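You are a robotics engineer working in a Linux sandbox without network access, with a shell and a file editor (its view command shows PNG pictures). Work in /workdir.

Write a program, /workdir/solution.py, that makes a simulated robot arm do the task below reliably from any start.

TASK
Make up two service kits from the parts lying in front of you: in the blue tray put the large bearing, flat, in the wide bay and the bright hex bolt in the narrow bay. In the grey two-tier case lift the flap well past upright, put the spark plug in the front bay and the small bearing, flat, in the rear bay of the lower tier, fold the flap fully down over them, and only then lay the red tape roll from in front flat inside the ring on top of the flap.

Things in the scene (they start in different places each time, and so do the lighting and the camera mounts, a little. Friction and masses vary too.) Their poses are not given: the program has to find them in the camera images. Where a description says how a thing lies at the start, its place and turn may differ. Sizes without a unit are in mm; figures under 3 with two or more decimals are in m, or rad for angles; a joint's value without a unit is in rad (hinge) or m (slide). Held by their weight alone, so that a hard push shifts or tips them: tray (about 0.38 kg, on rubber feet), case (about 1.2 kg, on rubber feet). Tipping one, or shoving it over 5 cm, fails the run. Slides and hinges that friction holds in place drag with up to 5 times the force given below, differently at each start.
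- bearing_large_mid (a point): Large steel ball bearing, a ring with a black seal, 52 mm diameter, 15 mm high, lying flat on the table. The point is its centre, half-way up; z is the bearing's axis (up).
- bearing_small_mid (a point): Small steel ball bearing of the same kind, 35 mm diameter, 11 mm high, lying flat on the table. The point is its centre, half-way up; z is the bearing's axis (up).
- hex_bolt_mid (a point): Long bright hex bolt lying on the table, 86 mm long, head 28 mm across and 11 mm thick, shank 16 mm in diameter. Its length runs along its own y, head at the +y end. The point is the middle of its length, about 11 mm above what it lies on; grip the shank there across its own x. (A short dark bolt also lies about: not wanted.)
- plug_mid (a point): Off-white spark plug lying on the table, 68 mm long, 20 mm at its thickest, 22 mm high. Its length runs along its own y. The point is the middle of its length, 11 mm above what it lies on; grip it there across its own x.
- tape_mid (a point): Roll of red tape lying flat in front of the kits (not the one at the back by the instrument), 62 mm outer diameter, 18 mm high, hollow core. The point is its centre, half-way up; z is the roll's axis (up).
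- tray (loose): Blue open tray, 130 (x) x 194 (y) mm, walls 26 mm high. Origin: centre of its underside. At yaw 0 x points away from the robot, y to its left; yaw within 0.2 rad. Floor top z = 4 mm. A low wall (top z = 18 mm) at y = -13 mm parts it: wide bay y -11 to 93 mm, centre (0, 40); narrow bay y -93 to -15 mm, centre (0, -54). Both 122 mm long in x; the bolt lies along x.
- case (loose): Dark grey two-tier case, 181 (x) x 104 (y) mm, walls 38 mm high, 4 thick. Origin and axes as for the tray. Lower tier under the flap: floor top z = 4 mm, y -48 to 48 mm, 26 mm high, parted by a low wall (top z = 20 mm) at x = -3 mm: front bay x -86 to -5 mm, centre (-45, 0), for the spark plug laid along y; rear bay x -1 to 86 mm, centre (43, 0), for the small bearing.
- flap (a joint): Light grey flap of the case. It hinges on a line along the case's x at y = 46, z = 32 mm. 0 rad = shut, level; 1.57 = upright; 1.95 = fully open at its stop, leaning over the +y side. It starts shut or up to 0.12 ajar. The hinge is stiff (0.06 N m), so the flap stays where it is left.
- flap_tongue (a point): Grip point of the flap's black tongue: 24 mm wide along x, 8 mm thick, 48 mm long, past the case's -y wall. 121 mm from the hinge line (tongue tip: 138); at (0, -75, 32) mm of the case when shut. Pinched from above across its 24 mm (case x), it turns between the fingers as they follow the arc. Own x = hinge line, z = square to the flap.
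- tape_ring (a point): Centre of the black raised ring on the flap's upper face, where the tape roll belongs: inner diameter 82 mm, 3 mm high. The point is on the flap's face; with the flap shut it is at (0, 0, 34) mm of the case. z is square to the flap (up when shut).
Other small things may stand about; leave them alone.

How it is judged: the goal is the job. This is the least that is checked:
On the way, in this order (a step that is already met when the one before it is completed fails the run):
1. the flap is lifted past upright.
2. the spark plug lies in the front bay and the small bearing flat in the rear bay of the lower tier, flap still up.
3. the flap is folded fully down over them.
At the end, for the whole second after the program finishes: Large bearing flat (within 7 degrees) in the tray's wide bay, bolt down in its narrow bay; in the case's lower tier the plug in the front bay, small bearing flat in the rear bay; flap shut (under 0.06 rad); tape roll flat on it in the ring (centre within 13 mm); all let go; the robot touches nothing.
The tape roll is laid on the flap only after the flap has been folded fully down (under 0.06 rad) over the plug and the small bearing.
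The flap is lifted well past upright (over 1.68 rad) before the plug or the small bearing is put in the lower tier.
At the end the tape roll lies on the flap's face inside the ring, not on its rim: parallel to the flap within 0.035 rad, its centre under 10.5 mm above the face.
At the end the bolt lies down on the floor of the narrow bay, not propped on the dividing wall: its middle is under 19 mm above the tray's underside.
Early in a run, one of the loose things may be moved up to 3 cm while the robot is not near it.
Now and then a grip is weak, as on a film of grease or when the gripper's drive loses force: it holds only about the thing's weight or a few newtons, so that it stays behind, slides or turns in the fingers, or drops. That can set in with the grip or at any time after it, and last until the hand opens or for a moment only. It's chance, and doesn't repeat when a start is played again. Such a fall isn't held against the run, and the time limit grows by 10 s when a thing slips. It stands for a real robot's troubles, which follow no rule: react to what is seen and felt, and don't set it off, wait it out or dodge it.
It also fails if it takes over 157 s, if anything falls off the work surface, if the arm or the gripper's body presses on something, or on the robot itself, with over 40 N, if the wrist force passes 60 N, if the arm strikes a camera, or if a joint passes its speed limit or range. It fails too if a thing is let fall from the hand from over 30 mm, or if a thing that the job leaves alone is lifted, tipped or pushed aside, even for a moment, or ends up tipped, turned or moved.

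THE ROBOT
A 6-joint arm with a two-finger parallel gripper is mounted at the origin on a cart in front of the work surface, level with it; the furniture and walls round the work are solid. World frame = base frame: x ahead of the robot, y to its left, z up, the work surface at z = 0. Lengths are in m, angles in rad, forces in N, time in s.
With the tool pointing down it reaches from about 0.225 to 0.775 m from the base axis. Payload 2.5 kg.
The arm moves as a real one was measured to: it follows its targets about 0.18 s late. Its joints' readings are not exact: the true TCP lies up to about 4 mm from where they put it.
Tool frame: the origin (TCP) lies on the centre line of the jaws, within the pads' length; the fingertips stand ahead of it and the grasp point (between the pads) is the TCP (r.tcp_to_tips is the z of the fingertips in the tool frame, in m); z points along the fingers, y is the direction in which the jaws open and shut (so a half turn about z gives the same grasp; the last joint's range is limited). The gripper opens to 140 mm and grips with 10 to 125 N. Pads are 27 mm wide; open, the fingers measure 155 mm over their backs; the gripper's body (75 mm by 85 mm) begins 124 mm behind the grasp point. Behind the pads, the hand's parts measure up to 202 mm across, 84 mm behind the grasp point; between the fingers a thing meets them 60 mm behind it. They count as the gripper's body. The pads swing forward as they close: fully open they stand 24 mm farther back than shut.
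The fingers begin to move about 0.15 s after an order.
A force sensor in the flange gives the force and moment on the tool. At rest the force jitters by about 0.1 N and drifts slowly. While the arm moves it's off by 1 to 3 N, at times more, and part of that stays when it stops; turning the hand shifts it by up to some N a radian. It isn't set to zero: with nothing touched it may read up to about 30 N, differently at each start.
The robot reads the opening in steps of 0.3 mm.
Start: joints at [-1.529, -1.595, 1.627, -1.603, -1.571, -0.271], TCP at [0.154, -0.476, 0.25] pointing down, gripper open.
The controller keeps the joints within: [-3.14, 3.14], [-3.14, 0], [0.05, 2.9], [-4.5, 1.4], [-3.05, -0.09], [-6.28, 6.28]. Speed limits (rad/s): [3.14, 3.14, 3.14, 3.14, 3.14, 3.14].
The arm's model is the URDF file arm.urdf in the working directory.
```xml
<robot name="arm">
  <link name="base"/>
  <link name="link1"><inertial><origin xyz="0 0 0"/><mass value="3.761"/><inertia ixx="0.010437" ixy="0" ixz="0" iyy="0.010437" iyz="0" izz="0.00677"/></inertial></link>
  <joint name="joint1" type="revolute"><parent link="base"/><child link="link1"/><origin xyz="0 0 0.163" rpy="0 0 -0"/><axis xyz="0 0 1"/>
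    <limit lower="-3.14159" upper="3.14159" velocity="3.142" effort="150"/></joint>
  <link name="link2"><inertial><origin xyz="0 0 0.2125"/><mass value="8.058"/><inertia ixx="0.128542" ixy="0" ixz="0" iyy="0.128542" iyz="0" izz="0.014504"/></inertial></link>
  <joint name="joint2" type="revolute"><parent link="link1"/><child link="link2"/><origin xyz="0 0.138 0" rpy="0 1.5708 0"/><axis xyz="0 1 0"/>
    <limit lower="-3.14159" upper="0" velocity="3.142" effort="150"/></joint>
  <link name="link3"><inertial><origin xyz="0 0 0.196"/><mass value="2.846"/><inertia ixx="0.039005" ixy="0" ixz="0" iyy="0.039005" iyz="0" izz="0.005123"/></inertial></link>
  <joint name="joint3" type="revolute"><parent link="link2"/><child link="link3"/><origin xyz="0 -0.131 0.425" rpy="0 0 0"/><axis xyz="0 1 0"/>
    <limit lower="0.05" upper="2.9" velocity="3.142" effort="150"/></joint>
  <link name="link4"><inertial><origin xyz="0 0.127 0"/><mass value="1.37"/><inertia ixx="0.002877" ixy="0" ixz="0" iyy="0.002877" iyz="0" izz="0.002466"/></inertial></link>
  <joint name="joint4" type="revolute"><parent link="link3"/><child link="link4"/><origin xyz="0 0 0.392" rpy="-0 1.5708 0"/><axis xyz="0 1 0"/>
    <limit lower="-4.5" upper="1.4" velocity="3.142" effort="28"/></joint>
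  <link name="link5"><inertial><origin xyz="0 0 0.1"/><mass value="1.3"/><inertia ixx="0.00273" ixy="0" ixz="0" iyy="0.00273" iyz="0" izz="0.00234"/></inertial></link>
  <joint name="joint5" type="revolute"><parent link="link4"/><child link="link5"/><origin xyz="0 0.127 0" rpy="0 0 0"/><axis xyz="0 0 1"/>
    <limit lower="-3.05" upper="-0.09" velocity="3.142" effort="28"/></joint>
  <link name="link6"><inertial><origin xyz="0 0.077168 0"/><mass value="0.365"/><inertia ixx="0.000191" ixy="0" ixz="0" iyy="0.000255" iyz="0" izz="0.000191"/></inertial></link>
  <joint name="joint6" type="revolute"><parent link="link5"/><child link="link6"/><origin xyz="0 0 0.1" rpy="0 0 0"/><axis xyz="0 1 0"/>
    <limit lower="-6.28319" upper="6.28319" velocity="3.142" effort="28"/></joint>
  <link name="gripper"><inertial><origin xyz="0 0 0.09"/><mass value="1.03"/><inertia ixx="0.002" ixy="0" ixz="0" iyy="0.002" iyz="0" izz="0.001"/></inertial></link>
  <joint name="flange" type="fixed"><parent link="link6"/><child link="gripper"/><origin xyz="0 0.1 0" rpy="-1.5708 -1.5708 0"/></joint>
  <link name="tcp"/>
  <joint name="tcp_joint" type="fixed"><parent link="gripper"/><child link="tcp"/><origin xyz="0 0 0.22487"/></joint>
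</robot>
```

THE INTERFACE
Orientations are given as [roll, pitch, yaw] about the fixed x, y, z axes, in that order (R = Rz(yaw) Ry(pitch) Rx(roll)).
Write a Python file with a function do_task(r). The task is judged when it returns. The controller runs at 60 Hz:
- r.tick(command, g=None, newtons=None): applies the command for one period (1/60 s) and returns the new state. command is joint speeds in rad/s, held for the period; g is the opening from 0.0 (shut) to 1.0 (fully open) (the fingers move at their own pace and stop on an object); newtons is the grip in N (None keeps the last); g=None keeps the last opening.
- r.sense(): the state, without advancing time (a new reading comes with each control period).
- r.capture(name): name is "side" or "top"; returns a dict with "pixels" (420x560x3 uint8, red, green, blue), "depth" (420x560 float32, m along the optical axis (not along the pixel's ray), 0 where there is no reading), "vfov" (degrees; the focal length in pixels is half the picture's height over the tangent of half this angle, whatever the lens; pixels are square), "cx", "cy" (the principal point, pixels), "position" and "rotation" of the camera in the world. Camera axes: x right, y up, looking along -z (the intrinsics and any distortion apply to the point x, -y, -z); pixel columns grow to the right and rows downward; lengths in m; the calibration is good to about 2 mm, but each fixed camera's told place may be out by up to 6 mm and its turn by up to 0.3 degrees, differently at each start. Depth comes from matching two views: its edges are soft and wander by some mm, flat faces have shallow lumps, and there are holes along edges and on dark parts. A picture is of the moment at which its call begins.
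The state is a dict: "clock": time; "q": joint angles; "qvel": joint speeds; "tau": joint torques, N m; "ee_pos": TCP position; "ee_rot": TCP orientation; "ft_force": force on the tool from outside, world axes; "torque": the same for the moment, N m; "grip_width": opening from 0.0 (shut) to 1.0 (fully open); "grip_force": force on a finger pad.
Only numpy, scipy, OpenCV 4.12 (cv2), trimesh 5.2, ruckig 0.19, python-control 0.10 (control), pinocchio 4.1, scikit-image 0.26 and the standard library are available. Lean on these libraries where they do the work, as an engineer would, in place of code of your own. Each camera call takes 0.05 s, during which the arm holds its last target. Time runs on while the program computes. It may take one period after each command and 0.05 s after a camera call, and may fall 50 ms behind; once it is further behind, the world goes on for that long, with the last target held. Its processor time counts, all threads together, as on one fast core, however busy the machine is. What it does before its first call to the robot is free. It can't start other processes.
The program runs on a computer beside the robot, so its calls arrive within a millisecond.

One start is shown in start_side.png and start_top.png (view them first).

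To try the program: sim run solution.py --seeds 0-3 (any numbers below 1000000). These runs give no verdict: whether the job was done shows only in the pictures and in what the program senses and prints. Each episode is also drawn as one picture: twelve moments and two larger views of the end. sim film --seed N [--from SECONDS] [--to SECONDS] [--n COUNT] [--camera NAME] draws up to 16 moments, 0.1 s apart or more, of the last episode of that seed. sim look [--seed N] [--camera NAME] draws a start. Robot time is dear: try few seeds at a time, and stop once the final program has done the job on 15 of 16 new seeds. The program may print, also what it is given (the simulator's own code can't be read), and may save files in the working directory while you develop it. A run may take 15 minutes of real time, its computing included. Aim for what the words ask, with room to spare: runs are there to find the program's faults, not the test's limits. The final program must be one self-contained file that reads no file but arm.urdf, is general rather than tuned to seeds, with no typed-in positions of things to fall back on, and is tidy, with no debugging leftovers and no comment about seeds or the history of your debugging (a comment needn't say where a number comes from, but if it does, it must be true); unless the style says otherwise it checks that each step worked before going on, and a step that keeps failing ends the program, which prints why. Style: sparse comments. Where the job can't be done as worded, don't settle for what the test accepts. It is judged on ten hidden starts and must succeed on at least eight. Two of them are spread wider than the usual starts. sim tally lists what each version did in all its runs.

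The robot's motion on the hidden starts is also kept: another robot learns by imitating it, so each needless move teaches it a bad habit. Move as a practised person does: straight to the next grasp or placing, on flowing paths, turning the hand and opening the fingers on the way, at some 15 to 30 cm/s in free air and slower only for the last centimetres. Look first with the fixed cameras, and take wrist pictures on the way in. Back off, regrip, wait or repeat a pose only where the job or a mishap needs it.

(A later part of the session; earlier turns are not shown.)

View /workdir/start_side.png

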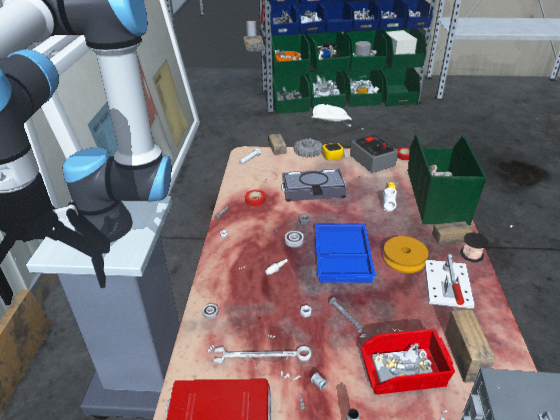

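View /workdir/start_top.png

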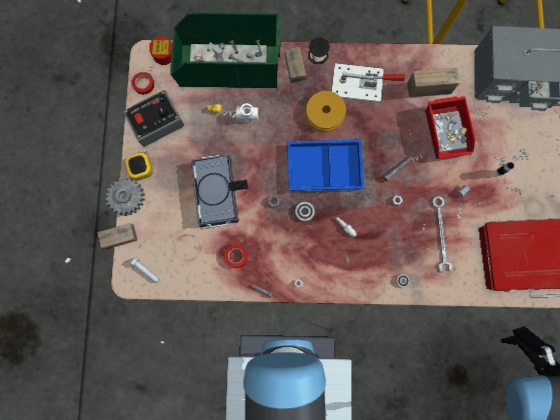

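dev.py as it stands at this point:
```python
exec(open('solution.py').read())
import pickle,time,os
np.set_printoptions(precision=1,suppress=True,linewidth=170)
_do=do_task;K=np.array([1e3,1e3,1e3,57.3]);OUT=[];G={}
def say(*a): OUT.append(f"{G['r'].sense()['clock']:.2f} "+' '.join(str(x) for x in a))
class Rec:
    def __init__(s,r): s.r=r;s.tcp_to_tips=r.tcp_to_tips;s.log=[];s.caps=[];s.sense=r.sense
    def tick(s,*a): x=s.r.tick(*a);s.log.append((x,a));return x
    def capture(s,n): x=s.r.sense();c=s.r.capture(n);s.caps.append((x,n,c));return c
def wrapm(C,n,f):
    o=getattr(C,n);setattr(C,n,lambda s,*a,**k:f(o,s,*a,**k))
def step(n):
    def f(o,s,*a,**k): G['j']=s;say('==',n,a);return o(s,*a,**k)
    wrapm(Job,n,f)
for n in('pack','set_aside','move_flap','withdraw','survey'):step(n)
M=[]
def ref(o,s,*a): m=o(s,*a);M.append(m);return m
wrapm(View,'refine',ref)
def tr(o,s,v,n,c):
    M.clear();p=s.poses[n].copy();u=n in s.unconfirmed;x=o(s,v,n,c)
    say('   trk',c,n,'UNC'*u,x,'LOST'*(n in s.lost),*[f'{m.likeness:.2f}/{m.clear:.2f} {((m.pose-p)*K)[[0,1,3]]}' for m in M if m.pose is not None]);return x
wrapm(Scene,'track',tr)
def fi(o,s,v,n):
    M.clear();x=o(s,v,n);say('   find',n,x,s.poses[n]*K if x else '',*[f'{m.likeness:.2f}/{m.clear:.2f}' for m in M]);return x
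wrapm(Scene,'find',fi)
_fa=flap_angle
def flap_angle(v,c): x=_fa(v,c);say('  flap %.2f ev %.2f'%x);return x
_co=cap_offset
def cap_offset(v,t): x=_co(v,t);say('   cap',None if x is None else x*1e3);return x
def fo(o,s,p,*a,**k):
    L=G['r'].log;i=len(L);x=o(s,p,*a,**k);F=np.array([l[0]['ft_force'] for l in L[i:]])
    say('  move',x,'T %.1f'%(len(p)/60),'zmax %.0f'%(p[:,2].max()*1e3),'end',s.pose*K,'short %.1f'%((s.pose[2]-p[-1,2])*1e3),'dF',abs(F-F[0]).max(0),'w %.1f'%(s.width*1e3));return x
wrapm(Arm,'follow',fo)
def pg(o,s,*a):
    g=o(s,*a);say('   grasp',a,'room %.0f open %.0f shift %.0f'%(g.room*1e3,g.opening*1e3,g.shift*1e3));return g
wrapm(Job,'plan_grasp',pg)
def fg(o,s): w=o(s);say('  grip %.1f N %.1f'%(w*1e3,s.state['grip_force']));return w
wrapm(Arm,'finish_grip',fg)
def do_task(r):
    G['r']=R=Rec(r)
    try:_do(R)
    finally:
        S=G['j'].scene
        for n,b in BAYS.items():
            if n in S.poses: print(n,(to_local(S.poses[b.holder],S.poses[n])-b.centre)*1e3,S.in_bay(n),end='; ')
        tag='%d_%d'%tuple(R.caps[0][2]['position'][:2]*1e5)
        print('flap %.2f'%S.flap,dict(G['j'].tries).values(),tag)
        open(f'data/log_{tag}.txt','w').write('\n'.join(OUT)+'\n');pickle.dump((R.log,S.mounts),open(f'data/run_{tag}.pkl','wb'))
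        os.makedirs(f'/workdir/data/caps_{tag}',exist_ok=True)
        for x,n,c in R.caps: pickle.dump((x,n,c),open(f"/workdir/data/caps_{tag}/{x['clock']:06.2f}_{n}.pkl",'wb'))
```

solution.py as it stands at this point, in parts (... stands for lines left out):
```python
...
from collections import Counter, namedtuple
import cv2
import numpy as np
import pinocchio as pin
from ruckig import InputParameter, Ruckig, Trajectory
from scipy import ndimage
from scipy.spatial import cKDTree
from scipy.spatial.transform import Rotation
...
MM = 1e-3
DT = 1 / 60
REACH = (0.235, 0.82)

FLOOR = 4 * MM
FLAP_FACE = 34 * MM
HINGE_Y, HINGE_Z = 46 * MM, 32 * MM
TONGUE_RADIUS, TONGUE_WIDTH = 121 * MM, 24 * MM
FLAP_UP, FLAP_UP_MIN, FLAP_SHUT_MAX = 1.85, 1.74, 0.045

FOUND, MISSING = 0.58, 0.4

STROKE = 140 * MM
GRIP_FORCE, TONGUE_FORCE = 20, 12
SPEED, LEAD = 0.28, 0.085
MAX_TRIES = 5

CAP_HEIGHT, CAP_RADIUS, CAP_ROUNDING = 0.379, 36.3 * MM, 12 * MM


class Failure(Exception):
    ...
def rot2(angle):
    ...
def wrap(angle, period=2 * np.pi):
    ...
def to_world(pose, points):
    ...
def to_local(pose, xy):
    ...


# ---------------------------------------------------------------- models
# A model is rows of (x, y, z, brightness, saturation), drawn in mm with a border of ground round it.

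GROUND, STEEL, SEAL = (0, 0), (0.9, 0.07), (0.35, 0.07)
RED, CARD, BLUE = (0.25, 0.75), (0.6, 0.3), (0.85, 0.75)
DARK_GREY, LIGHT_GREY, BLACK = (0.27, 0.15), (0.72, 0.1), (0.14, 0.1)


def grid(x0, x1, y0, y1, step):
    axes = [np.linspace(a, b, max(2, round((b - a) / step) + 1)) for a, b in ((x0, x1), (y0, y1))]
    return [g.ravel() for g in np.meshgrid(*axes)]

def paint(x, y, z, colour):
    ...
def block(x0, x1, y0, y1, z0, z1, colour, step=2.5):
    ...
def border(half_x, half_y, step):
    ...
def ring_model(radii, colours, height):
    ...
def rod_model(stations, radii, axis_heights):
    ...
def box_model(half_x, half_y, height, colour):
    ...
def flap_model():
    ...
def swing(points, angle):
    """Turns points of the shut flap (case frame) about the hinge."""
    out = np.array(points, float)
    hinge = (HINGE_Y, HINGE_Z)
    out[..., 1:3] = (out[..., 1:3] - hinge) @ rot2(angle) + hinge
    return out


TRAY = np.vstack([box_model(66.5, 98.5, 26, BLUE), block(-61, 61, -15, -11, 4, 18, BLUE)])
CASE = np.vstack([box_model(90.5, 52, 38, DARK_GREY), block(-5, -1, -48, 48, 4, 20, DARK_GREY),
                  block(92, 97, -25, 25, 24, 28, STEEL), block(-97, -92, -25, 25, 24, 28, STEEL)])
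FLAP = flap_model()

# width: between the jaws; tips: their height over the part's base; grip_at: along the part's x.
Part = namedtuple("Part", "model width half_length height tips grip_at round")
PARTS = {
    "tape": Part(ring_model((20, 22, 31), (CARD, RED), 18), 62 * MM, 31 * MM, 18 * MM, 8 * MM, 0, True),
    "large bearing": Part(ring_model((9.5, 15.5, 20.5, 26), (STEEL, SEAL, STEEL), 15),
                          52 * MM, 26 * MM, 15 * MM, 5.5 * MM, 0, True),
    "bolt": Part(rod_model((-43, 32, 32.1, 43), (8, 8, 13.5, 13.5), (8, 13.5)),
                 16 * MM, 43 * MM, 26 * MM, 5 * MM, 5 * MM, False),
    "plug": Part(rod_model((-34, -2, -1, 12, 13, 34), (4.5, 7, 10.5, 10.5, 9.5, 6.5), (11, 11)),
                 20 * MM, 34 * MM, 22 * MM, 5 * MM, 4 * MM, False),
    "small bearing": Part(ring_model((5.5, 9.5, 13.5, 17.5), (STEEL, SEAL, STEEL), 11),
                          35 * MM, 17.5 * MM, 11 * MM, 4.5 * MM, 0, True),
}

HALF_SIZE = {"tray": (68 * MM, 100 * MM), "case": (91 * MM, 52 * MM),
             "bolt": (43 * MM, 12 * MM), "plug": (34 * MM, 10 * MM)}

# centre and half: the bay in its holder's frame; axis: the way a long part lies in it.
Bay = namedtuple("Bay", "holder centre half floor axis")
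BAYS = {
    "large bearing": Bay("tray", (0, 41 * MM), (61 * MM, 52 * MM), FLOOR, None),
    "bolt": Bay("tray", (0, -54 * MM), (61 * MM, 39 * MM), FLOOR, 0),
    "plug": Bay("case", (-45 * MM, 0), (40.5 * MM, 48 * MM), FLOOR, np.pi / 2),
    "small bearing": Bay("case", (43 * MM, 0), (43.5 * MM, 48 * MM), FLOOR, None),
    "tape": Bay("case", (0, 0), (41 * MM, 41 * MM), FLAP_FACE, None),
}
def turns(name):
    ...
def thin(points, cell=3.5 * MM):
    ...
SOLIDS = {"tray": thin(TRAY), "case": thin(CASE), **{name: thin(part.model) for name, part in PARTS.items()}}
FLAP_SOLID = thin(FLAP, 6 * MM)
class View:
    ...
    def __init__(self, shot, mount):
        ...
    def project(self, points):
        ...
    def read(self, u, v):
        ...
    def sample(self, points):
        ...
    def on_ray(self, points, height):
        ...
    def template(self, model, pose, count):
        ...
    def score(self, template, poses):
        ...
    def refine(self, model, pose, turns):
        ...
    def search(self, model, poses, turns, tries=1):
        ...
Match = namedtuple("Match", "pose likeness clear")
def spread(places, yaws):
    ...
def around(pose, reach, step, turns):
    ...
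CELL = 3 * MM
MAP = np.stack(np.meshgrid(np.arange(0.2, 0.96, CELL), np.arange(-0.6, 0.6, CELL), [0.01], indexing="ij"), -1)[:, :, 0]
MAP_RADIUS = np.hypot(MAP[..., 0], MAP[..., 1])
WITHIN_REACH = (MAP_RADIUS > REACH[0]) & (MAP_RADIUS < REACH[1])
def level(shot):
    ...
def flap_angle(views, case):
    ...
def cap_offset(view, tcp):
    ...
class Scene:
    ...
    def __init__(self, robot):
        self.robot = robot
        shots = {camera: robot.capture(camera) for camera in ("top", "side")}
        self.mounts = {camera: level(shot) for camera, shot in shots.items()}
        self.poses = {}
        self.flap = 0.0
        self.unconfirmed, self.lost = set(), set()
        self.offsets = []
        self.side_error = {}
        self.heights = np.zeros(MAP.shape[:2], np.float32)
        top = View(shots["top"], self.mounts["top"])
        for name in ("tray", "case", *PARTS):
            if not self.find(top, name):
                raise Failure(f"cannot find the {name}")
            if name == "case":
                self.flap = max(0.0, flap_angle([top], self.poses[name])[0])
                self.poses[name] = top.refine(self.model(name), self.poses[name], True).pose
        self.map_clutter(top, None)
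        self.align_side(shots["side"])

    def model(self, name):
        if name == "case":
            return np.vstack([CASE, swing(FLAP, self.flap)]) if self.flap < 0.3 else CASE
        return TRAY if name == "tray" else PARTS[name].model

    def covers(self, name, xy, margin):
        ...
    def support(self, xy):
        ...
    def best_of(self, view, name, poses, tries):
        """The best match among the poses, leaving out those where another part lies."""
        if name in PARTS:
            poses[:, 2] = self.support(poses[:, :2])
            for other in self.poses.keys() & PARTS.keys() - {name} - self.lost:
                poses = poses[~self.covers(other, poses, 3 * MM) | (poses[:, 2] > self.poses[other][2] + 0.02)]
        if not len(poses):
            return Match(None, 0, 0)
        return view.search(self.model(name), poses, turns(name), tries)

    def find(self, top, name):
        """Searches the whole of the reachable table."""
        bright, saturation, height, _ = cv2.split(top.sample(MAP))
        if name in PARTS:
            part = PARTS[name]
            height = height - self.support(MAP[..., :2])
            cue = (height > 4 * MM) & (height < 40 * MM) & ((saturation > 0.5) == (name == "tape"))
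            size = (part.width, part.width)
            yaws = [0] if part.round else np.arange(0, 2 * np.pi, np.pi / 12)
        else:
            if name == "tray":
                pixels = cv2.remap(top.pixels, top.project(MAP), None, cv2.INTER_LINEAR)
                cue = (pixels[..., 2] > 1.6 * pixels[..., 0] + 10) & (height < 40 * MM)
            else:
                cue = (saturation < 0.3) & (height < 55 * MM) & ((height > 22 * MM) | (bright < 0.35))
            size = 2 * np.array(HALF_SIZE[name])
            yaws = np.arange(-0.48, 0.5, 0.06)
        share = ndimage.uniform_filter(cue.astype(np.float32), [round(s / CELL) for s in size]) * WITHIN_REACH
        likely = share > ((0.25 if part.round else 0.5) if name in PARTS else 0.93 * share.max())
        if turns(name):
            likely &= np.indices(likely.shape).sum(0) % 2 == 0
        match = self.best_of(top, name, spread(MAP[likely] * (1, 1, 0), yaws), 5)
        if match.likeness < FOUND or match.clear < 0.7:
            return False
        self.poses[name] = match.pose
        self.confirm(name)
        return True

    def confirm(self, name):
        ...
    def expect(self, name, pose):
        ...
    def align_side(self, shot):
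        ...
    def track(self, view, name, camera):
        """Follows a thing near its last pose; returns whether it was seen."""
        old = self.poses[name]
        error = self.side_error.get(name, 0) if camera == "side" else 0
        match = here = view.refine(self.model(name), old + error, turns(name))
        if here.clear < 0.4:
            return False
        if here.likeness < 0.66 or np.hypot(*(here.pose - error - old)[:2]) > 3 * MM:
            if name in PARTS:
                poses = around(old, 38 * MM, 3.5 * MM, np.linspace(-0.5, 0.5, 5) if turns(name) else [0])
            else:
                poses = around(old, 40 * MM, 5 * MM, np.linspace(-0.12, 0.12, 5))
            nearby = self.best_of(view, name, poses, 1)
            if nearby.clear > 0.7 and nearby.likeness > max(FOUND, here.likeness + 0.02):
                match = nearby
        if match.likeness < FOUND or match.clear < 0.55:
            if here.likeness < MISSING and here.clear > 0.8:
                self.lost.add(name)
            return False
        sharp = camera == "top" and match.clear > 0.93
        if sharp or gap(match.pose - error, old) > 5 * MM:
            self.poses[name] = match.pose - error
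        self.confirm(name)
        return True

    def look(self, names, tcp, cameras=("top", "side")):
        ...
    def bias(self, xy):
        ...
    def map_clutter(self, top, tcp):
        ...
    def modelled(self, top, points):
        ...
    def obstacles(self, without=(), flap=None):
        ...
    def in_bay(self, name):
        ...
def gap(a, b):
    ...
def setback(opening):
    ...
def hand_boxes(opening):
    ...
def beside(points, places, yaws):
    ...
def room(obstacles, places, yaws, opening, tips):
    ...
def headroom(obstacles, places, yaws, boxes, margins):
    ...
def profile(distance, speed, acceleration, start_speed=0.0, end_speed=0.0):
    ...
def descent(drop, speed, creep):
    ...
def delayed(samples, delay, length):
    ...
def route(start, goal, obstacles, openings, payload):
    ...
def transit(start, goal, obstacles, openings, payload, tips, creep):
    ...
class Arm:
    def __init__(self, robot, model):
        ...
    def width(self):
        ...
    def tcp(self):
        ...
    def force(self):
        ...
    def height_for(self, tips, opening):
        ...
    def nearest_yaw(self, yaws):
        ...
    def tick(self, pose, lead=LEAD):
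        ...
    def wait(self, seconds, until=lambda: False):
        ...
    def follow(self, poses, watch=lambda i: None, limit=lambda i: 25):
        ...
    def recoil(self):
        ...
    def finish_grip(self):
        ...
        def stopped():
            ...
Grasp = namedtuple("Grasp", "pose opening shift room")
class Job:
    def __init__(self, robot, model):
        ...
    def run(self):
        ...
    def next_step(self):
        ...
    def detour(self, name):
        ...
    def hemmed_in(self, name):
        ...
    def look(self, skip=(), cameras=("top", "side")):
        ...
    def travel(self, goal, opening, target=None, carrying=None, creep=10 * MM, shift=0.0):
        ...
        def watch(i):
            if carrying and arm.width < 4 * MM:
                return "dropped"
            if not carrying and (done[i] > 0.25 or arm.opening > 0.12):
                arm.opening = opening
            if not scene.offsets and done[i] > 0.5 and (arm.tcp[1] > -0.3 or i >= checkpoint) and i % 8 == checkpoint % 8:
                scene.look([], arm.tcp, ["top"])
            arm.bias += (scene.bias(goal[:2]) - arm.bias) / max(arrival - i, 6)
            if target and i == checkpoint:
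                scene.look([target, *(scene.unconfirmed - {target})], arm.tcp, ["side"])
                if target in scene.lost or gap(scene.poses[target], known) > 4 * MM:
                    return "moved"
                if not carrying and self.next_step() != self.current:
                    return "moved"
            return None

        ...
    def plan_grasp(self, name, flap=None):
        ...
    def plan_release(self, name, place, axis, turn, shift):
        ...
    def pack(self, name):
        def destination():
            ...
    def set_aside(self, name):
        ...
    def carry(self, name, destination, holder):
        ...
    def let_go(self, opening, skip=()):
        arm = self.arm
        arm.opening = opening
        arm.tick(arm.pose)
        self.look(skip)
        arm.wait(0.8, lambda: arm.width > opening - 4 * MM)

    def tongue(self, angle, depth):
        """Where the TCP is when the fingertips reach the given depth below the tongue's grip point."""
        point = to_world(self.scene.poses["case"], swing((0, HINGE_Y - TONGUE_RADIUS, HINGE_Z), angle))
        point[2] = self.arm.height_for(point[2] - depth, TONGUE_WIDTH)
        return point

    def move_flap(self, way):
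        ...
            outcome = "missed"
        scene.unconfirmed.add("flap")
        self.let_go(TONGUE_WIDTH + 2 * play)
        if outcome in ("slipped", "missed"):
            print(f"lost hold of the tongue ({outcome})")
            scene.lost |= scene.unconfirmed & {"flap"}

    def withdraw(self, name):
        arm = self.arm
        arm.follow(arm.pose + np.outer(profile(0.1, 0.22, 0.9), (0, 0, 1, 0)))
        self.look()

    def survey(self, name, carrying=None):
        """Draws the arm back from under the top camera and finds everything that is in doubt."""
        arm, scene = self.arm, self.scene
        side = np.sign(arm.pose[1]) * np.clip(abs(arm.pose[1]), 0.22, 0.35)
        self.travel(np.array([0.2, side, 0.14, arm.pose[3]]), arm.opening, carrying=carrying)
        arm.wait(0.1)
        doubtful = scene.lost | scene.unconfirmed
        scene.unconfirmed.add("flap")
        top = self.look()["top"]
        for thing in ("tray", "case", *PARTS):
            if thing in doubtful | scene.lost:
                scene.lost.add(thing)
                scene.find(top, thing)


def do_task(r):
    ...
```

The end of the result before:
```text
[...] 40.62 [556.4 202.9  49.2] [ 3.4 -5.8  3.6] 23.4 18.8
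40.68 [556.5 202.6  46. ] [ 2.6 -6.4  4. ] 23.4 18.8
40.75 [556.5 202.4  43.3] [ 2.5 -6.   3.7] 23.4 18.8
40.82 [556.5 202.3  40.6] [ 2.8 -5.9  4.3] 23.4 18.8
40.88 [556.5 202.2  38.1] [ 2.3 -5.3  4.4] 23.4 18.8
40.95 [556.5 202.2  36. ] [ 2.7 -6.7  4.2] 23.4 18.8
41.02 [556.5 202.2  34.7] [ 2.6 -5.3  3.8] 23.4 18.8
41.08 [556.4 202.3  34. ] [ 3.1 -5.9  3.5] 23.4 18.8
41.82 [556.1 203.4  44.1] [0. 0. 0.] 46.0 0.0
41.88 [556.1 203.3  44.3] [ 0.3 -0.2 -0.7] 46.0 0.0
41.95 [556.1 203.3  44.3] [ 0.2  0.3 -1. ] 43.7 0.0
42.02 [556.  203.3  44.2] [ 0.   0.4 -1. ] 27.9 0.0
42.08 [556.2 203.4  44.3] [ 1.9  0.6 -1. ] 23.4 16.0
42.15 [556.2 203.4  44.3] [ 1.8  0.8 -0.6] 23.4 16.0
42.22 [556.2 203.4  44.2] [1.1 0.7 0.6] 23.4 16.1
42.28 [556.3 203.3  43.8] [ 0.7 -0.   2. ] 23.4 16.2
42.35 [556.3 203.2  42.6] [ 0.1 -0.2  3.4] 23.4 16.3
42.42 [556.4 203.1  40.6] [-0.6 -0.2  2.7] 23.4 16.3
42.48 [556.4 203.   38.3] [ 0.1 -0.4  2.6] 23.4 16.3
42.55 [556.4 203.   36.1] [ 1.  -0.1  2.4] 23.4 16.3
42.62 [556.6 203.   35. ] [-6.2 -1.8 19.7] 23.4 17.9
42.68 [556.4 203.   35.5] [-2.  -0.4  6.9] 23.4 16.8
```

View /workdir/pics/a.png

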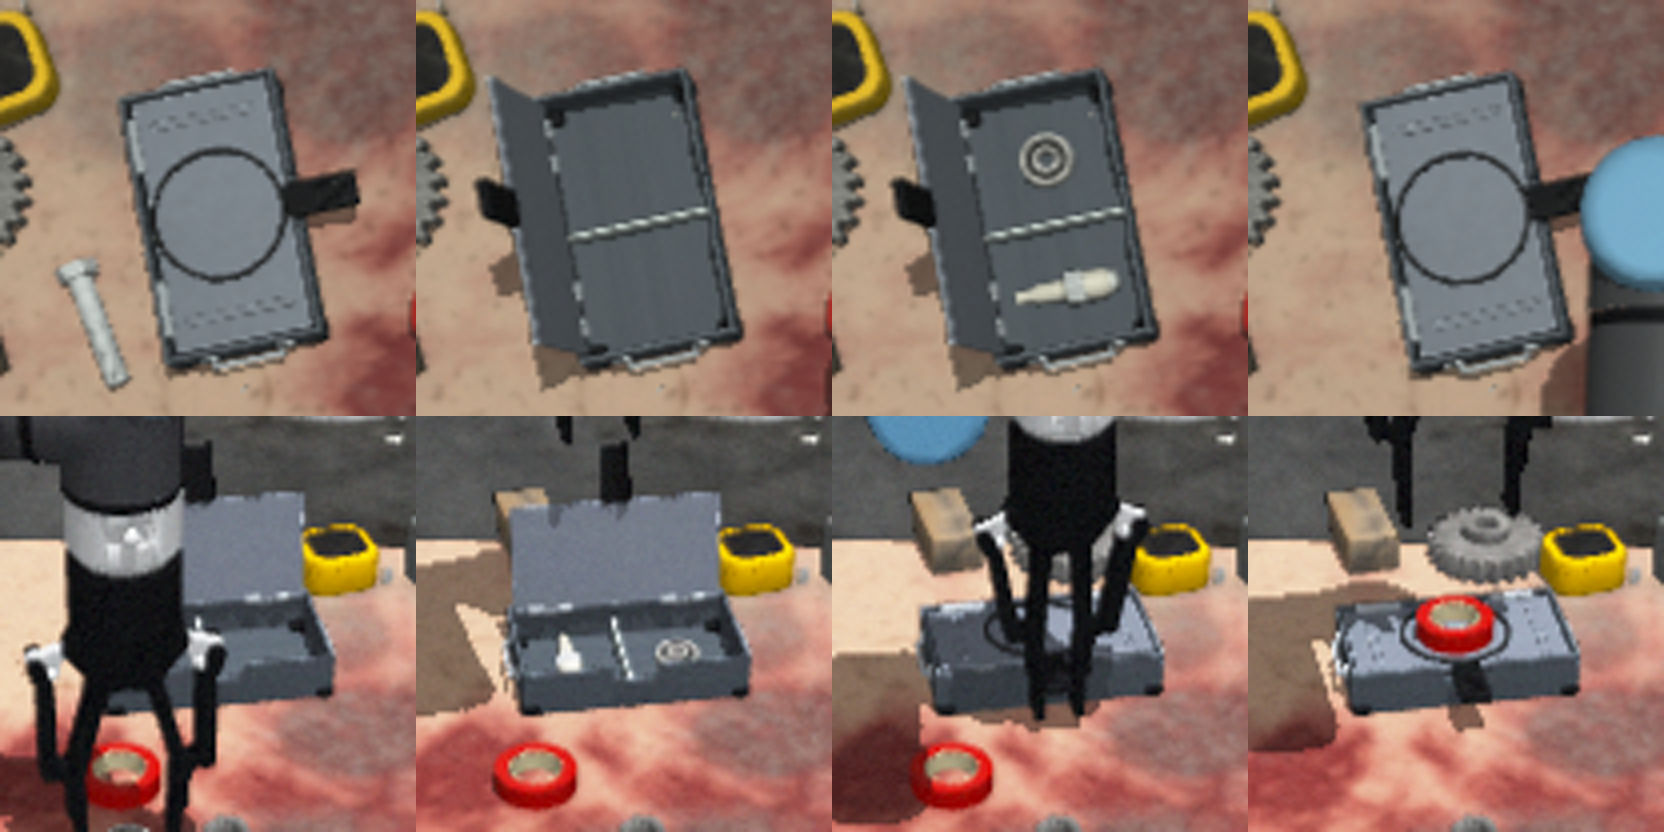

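```bash
cd /workdir; python3 - <<'E'
s=open('solution.py').read()
def rep(a,b):
    global s
    assert s.count(a)==1,(a,s.count(a));s=s.replace(a,b)
rep("block(-5, -1, -48, 48, 4, 20, DARK_GREY),","block(-4.5, -1.5, -48, 48, 4, 20, LIGHT_GREY),")
rep("DARK_GREY, LIGHT_GREY, BLACK = (0.27, 0.15)","DARK_GREY, LIGHT_GREY, BLACK = (0.38, 0.15)")
rep("((height > 22 * MM) | (bright < 0.35))","((height > 22 * MM) | (bright < 0.5) & (self.flap > 0.3))")
rep("FOUND, MISSING = 0.58, 0.4","FOUND, KEPT, MISSING = 0.58, 0.48, 0.35")
rep("GRIP_FORCE, TONGUE_FORCE = 20, 12","GRIP_FORCE, TONGUE_FORCE = 20, 10")
rep("TONGUE_RADIUS, TONGUE_WIDTH = 121 * MM, 24 * MM","TONGUE_RADIUS, TONGUE_WIDTH, TONGUE_PIVOT = 121 * MM, 24 * MM, 6 * MM")
rep('''        if name == "case":
            return np.vstack([CASE, swing(FLAP, self.flap)]) if self.flap < 0.3 else CASE
        return TRAY if name == "tray" else PARTS[name].model
''','''        if name in PARTS:
            return PARTS[name].model
        rows = [TRAY if name == "tray" else CASE]
        if name == "case" and self.flap < 0.3:
            rows.append(swing(FLAP, self.flap))
        for part in self.poses.keys() & PARTS.keys() - self.lost:
            if self.covers(name, self.poses[part], 0):
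                body = PARTS[part].model[PARTS[part].model[:, 3] > 0][::4].copy()
                body[:, :3] = to_world(self.poses[part], body[:, :3])
                body[:, :2] = to_local(self.poses[name], body)
                rows.append(body)
        return np.vstack(rows)
''')
rep('''            poses[:, 2] = self.support(poses[:, :2])
''','''            poses[:, 2] = self.support(poses[:, :2])
            if self.fixtures:
                poses = poses[self.fixtures.query(poses[:, :2], distance_upper_bound=CELL)[0] > CELL]
''')
rep('''        self.side_error = {}
''','''        self.side_error = {}
        self.fixtures = None
''')
rep('''            if not self.find(top, name):''','''            if not self.find(top, name, FOUND):''')
rep('''        self.map_clutter(top, None)
''','''        self.map_clutter(top, None)
        self.fixtures = cKDTree(self.clutter[:, :2], balanced_tree=False)
''')
rep("def find(self, top, name):","def find(self, top, name, least):")
rep("if match.likeness < FOUND or match.clear < 0.7:","if match.likeness < least or match.clear < 0.7:")
rep('''        if match.likeness < FOUND or match.clear < 0.55:''','''        if match.likeness < KEPT or match.clear < 0.5:''')
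rep('''        sharp = camera == "top" and match.clear > 0.93
        if sharp or gap(match.pose - error, old) > 5 * MM:''','''        sharp = camera == "top" and match.clear > 0.82 and match.likeness > FOUND
        if sharp or gap(match.pose - error, old) > (5 * MM if name in PARTS else 8 * MM):''')
rep('''        doubtful = scene.lost | scene.unconfirmed
        scene.unconfirmed.add("flap")
        top = self.look()["top"]
        for thing in ("tray", "case", *PARTS):
            if thing in doubtful | scene.lost:
                scene.lost.add(thing)
                scene.find(top, thing)
''','''        top = self.look()["top"]
        scene.lost |= scene.unconfirmed
        for thing in ("tray", "case", *PARTS):
            if thing in scene.lost:
                scene.find(top, thing, KEPT)
''')
rep('''                if target in scene.lost or gap''','''                if self.current == ("move_flap", "down"):
                    scene.lost |= scene.unconfirmed & {"plug", "small bearing"}
                if target in scene.lost or gap''')
a=s.index("    def tongue(self");b=s.index("    def withdraw")
s=s[:a]+'''    def tongue(self, angle, radius=TONGUE_RADIUS):
        return to_world(self.scene.poses["case"], swing((0, HINGE_Y - radius, HINGE_Z), angle))

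    def move_flap(self, way):
        arm, scene = self.arm, self.scene
        start = scene.flap
        yaw = arm.nearest_yaw(np.array([scene.poses["case"][3] + np.pi / 2]))
        obstacles, shut = scene.obstacles(["flap"]), self.tongue(0)
        _, depth, play = max(
            (min(play, 7 * MM, room(obstacles, shut[None, :2], yaw, TONGUE_WIDTH + 2 * play, shut[2] - depth - 3 * MM)[0]),
             depth, play) for depth in (14 * MM, 11 * MM, 8 * MM) for play in (11 * MM, 6 * MM))
        hand = np.append(self.tongue(start), yaw)
        hand[2] = arm.height_for(hand[2] - depth, TONGUE_WIDTH)
        outcome = self.travel(hand, TONGUE_WIDTH + 2 * play, "case")
        if outcome == "moved":
            self.look()
            return
        if outcome:
            print("the fingers met something over the tongue")
            scene.unconfirmed.add("flap")
            scene.lost.add("case")
            return
        arm.opening, arm.newtons = 0, TONGUE_FORCE
        outcome = self.swing_flap(start, way) if abs(arm.finish_grip() - TONGUE_WIDTH) < 5 * MM else "missed"
        scene.unconfirmed.add("flap")
        self.let_go(TONGUE_WIDTH + 2 * play)
        if outcome in ("slipped", "missed"):
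            print(f"lost hold of the tongue ({outcome})")
            scene.lost |= scene.unconfirmed & {"flap"}

    def swing_flap(self, start, way):
        """Takes the gripped tongue along its arc: up to a set angle, or down until the flap is felt to seat."""
        arm = self.arm
        # The tongue turns in the pads about a point a little beyond their middle.
        radius = TONGUE_RADIUS + TONGUE_PIVOT
        if way == "up":
            angles = start + profile(radius * (FLAP_UP - start), 0.18, 0.5) / radius
        else:
            angles = start - descent(radius * (start + 0.07), 0.18, 18 * MM) / radius
        poses = arm.pose + [np.append(self.tongue(angle, radius) - self.tongue(start, radius), 0) for angle in angles]
        outcome = arm.follow(poses, lambda i: "slipped" if arm.width < TONGUE_WIDTH - 6 * MM else None,
                             lambda i: 8 if way == "down" and angles[i] < 0.08 else 25)
        self.scene.flap = max(0.0, angles[np.argmin(np.linalg.norm(poses - arm.pose, axis=1))])
        return outcome

'''+s[b:]
rep("profile(0.1, 0.22, 0.9)","profile(0.08, 0.22, 0.9)")
rep('"small bearing": Bay("case", (43 * MM, 0)','"small bearing": Bay("case", (43 * MM, 0)')
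open('solution.py','w').write(s)
s=open('dev.py').read().replace("def fi(o,s,v,n):\n    M.clear();x=o(s,v,n)","def fi(o,s,v,n,l):\n    M.clear();x=o(s,v,n,l)")
s=s.replace("        tag=","        print([ (k[1],v) for k,v in G['j'].tries.items() if v>1 or k[0] in('survey','set_aside')],sum('move moved' in l for l in OUT),'aborts',end=' ')\n        tag=").replace("dict(G['j'].tries).values(),","")
open('dev.py','w').write(s)
E
rm -r data/run_* data/log_* data/caps_*;  sim run dev.py --seeds 1-4
```

```text
seed 1: ran (48.08 s, 0.79 s of it while the program computed)
  peaks (forces smoothed over 0.04 s; joint_speed as a share of its limit): {'wrist_N': 19.87, 'joint_speed': 0.51}
  printed:
    the bolt slipped out
    large bearing [0.9 1.9] True; bolt [0.2 1.5] True; plug [-0.5 -4.8] True; small bearing [ 0.4 -0.6] True; tape [0. 0.] True; [('bolt', 2), ('bolt', 1)] 0 aborts flap 0.02 30104_4205
seed 2: ran (44.82 s, 0.78 s of it while the program computed)
  peaks (forces smoothed over 0.04 s; joint_speed as a share of its limit): {'wrist_N': 20.39, 'joint_speed': 0.52}
  printed:
    large bearing [-0.2  1. ] True; bolt [-0.8 -0.3] True; plug [1.8 1.1] True; small bearing [1.4 0.5] True; tape [0. 0.] True; [('large bearing', 2)] 1 aborts flap 0.00 28731_3452
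seed 3: ran (42.67 s, 0.77 s of it while the program computed)
  peaks (forces smoothed over 0.04 s; joint_speed as a share of its limit): {'wrist_N': 18.34, 'joint_speed': 0.43}
  printed:
    large bearing [ 0.7 -0.5] True; bolt [-5.3 -0.3] True; plug [ 0.5 -0.3] True; small bearing [0.5 0.2] True; tape [0. 0.] True; [('bolt', 2)] 1 aborts flap 0.01 30256_3410
seed 4: ran (44.82 s, 0.98 s of it while the program computed)
  peaks (forces smoothed over 0.04 s; joint_speed as a share of its limit): {'wrist_N': 24.19, 'joint_speed': 0.57}
  printed:
    the large bearing slipped out
    large bearing [-3.4  0.4] True; bolt [ 0.6 -2.5] True; plug [1.5 0.2] True; small bearing [2.5 0.6] True; tape [0. 0.] True; [('large bearing', 2)] 0 aborts flap 0.02 30323_4026
seed 1 drawn, picture: /workdir/pics/film_35_1.png
seed 2 drawn, picture: /workdir/pics/film_35_2.png
seed 3 drawn, picture: /workdir/pics/film_35_3.png
seed 4 drawn, picture: /workdir/pics/film_35_4.png
4 run
```

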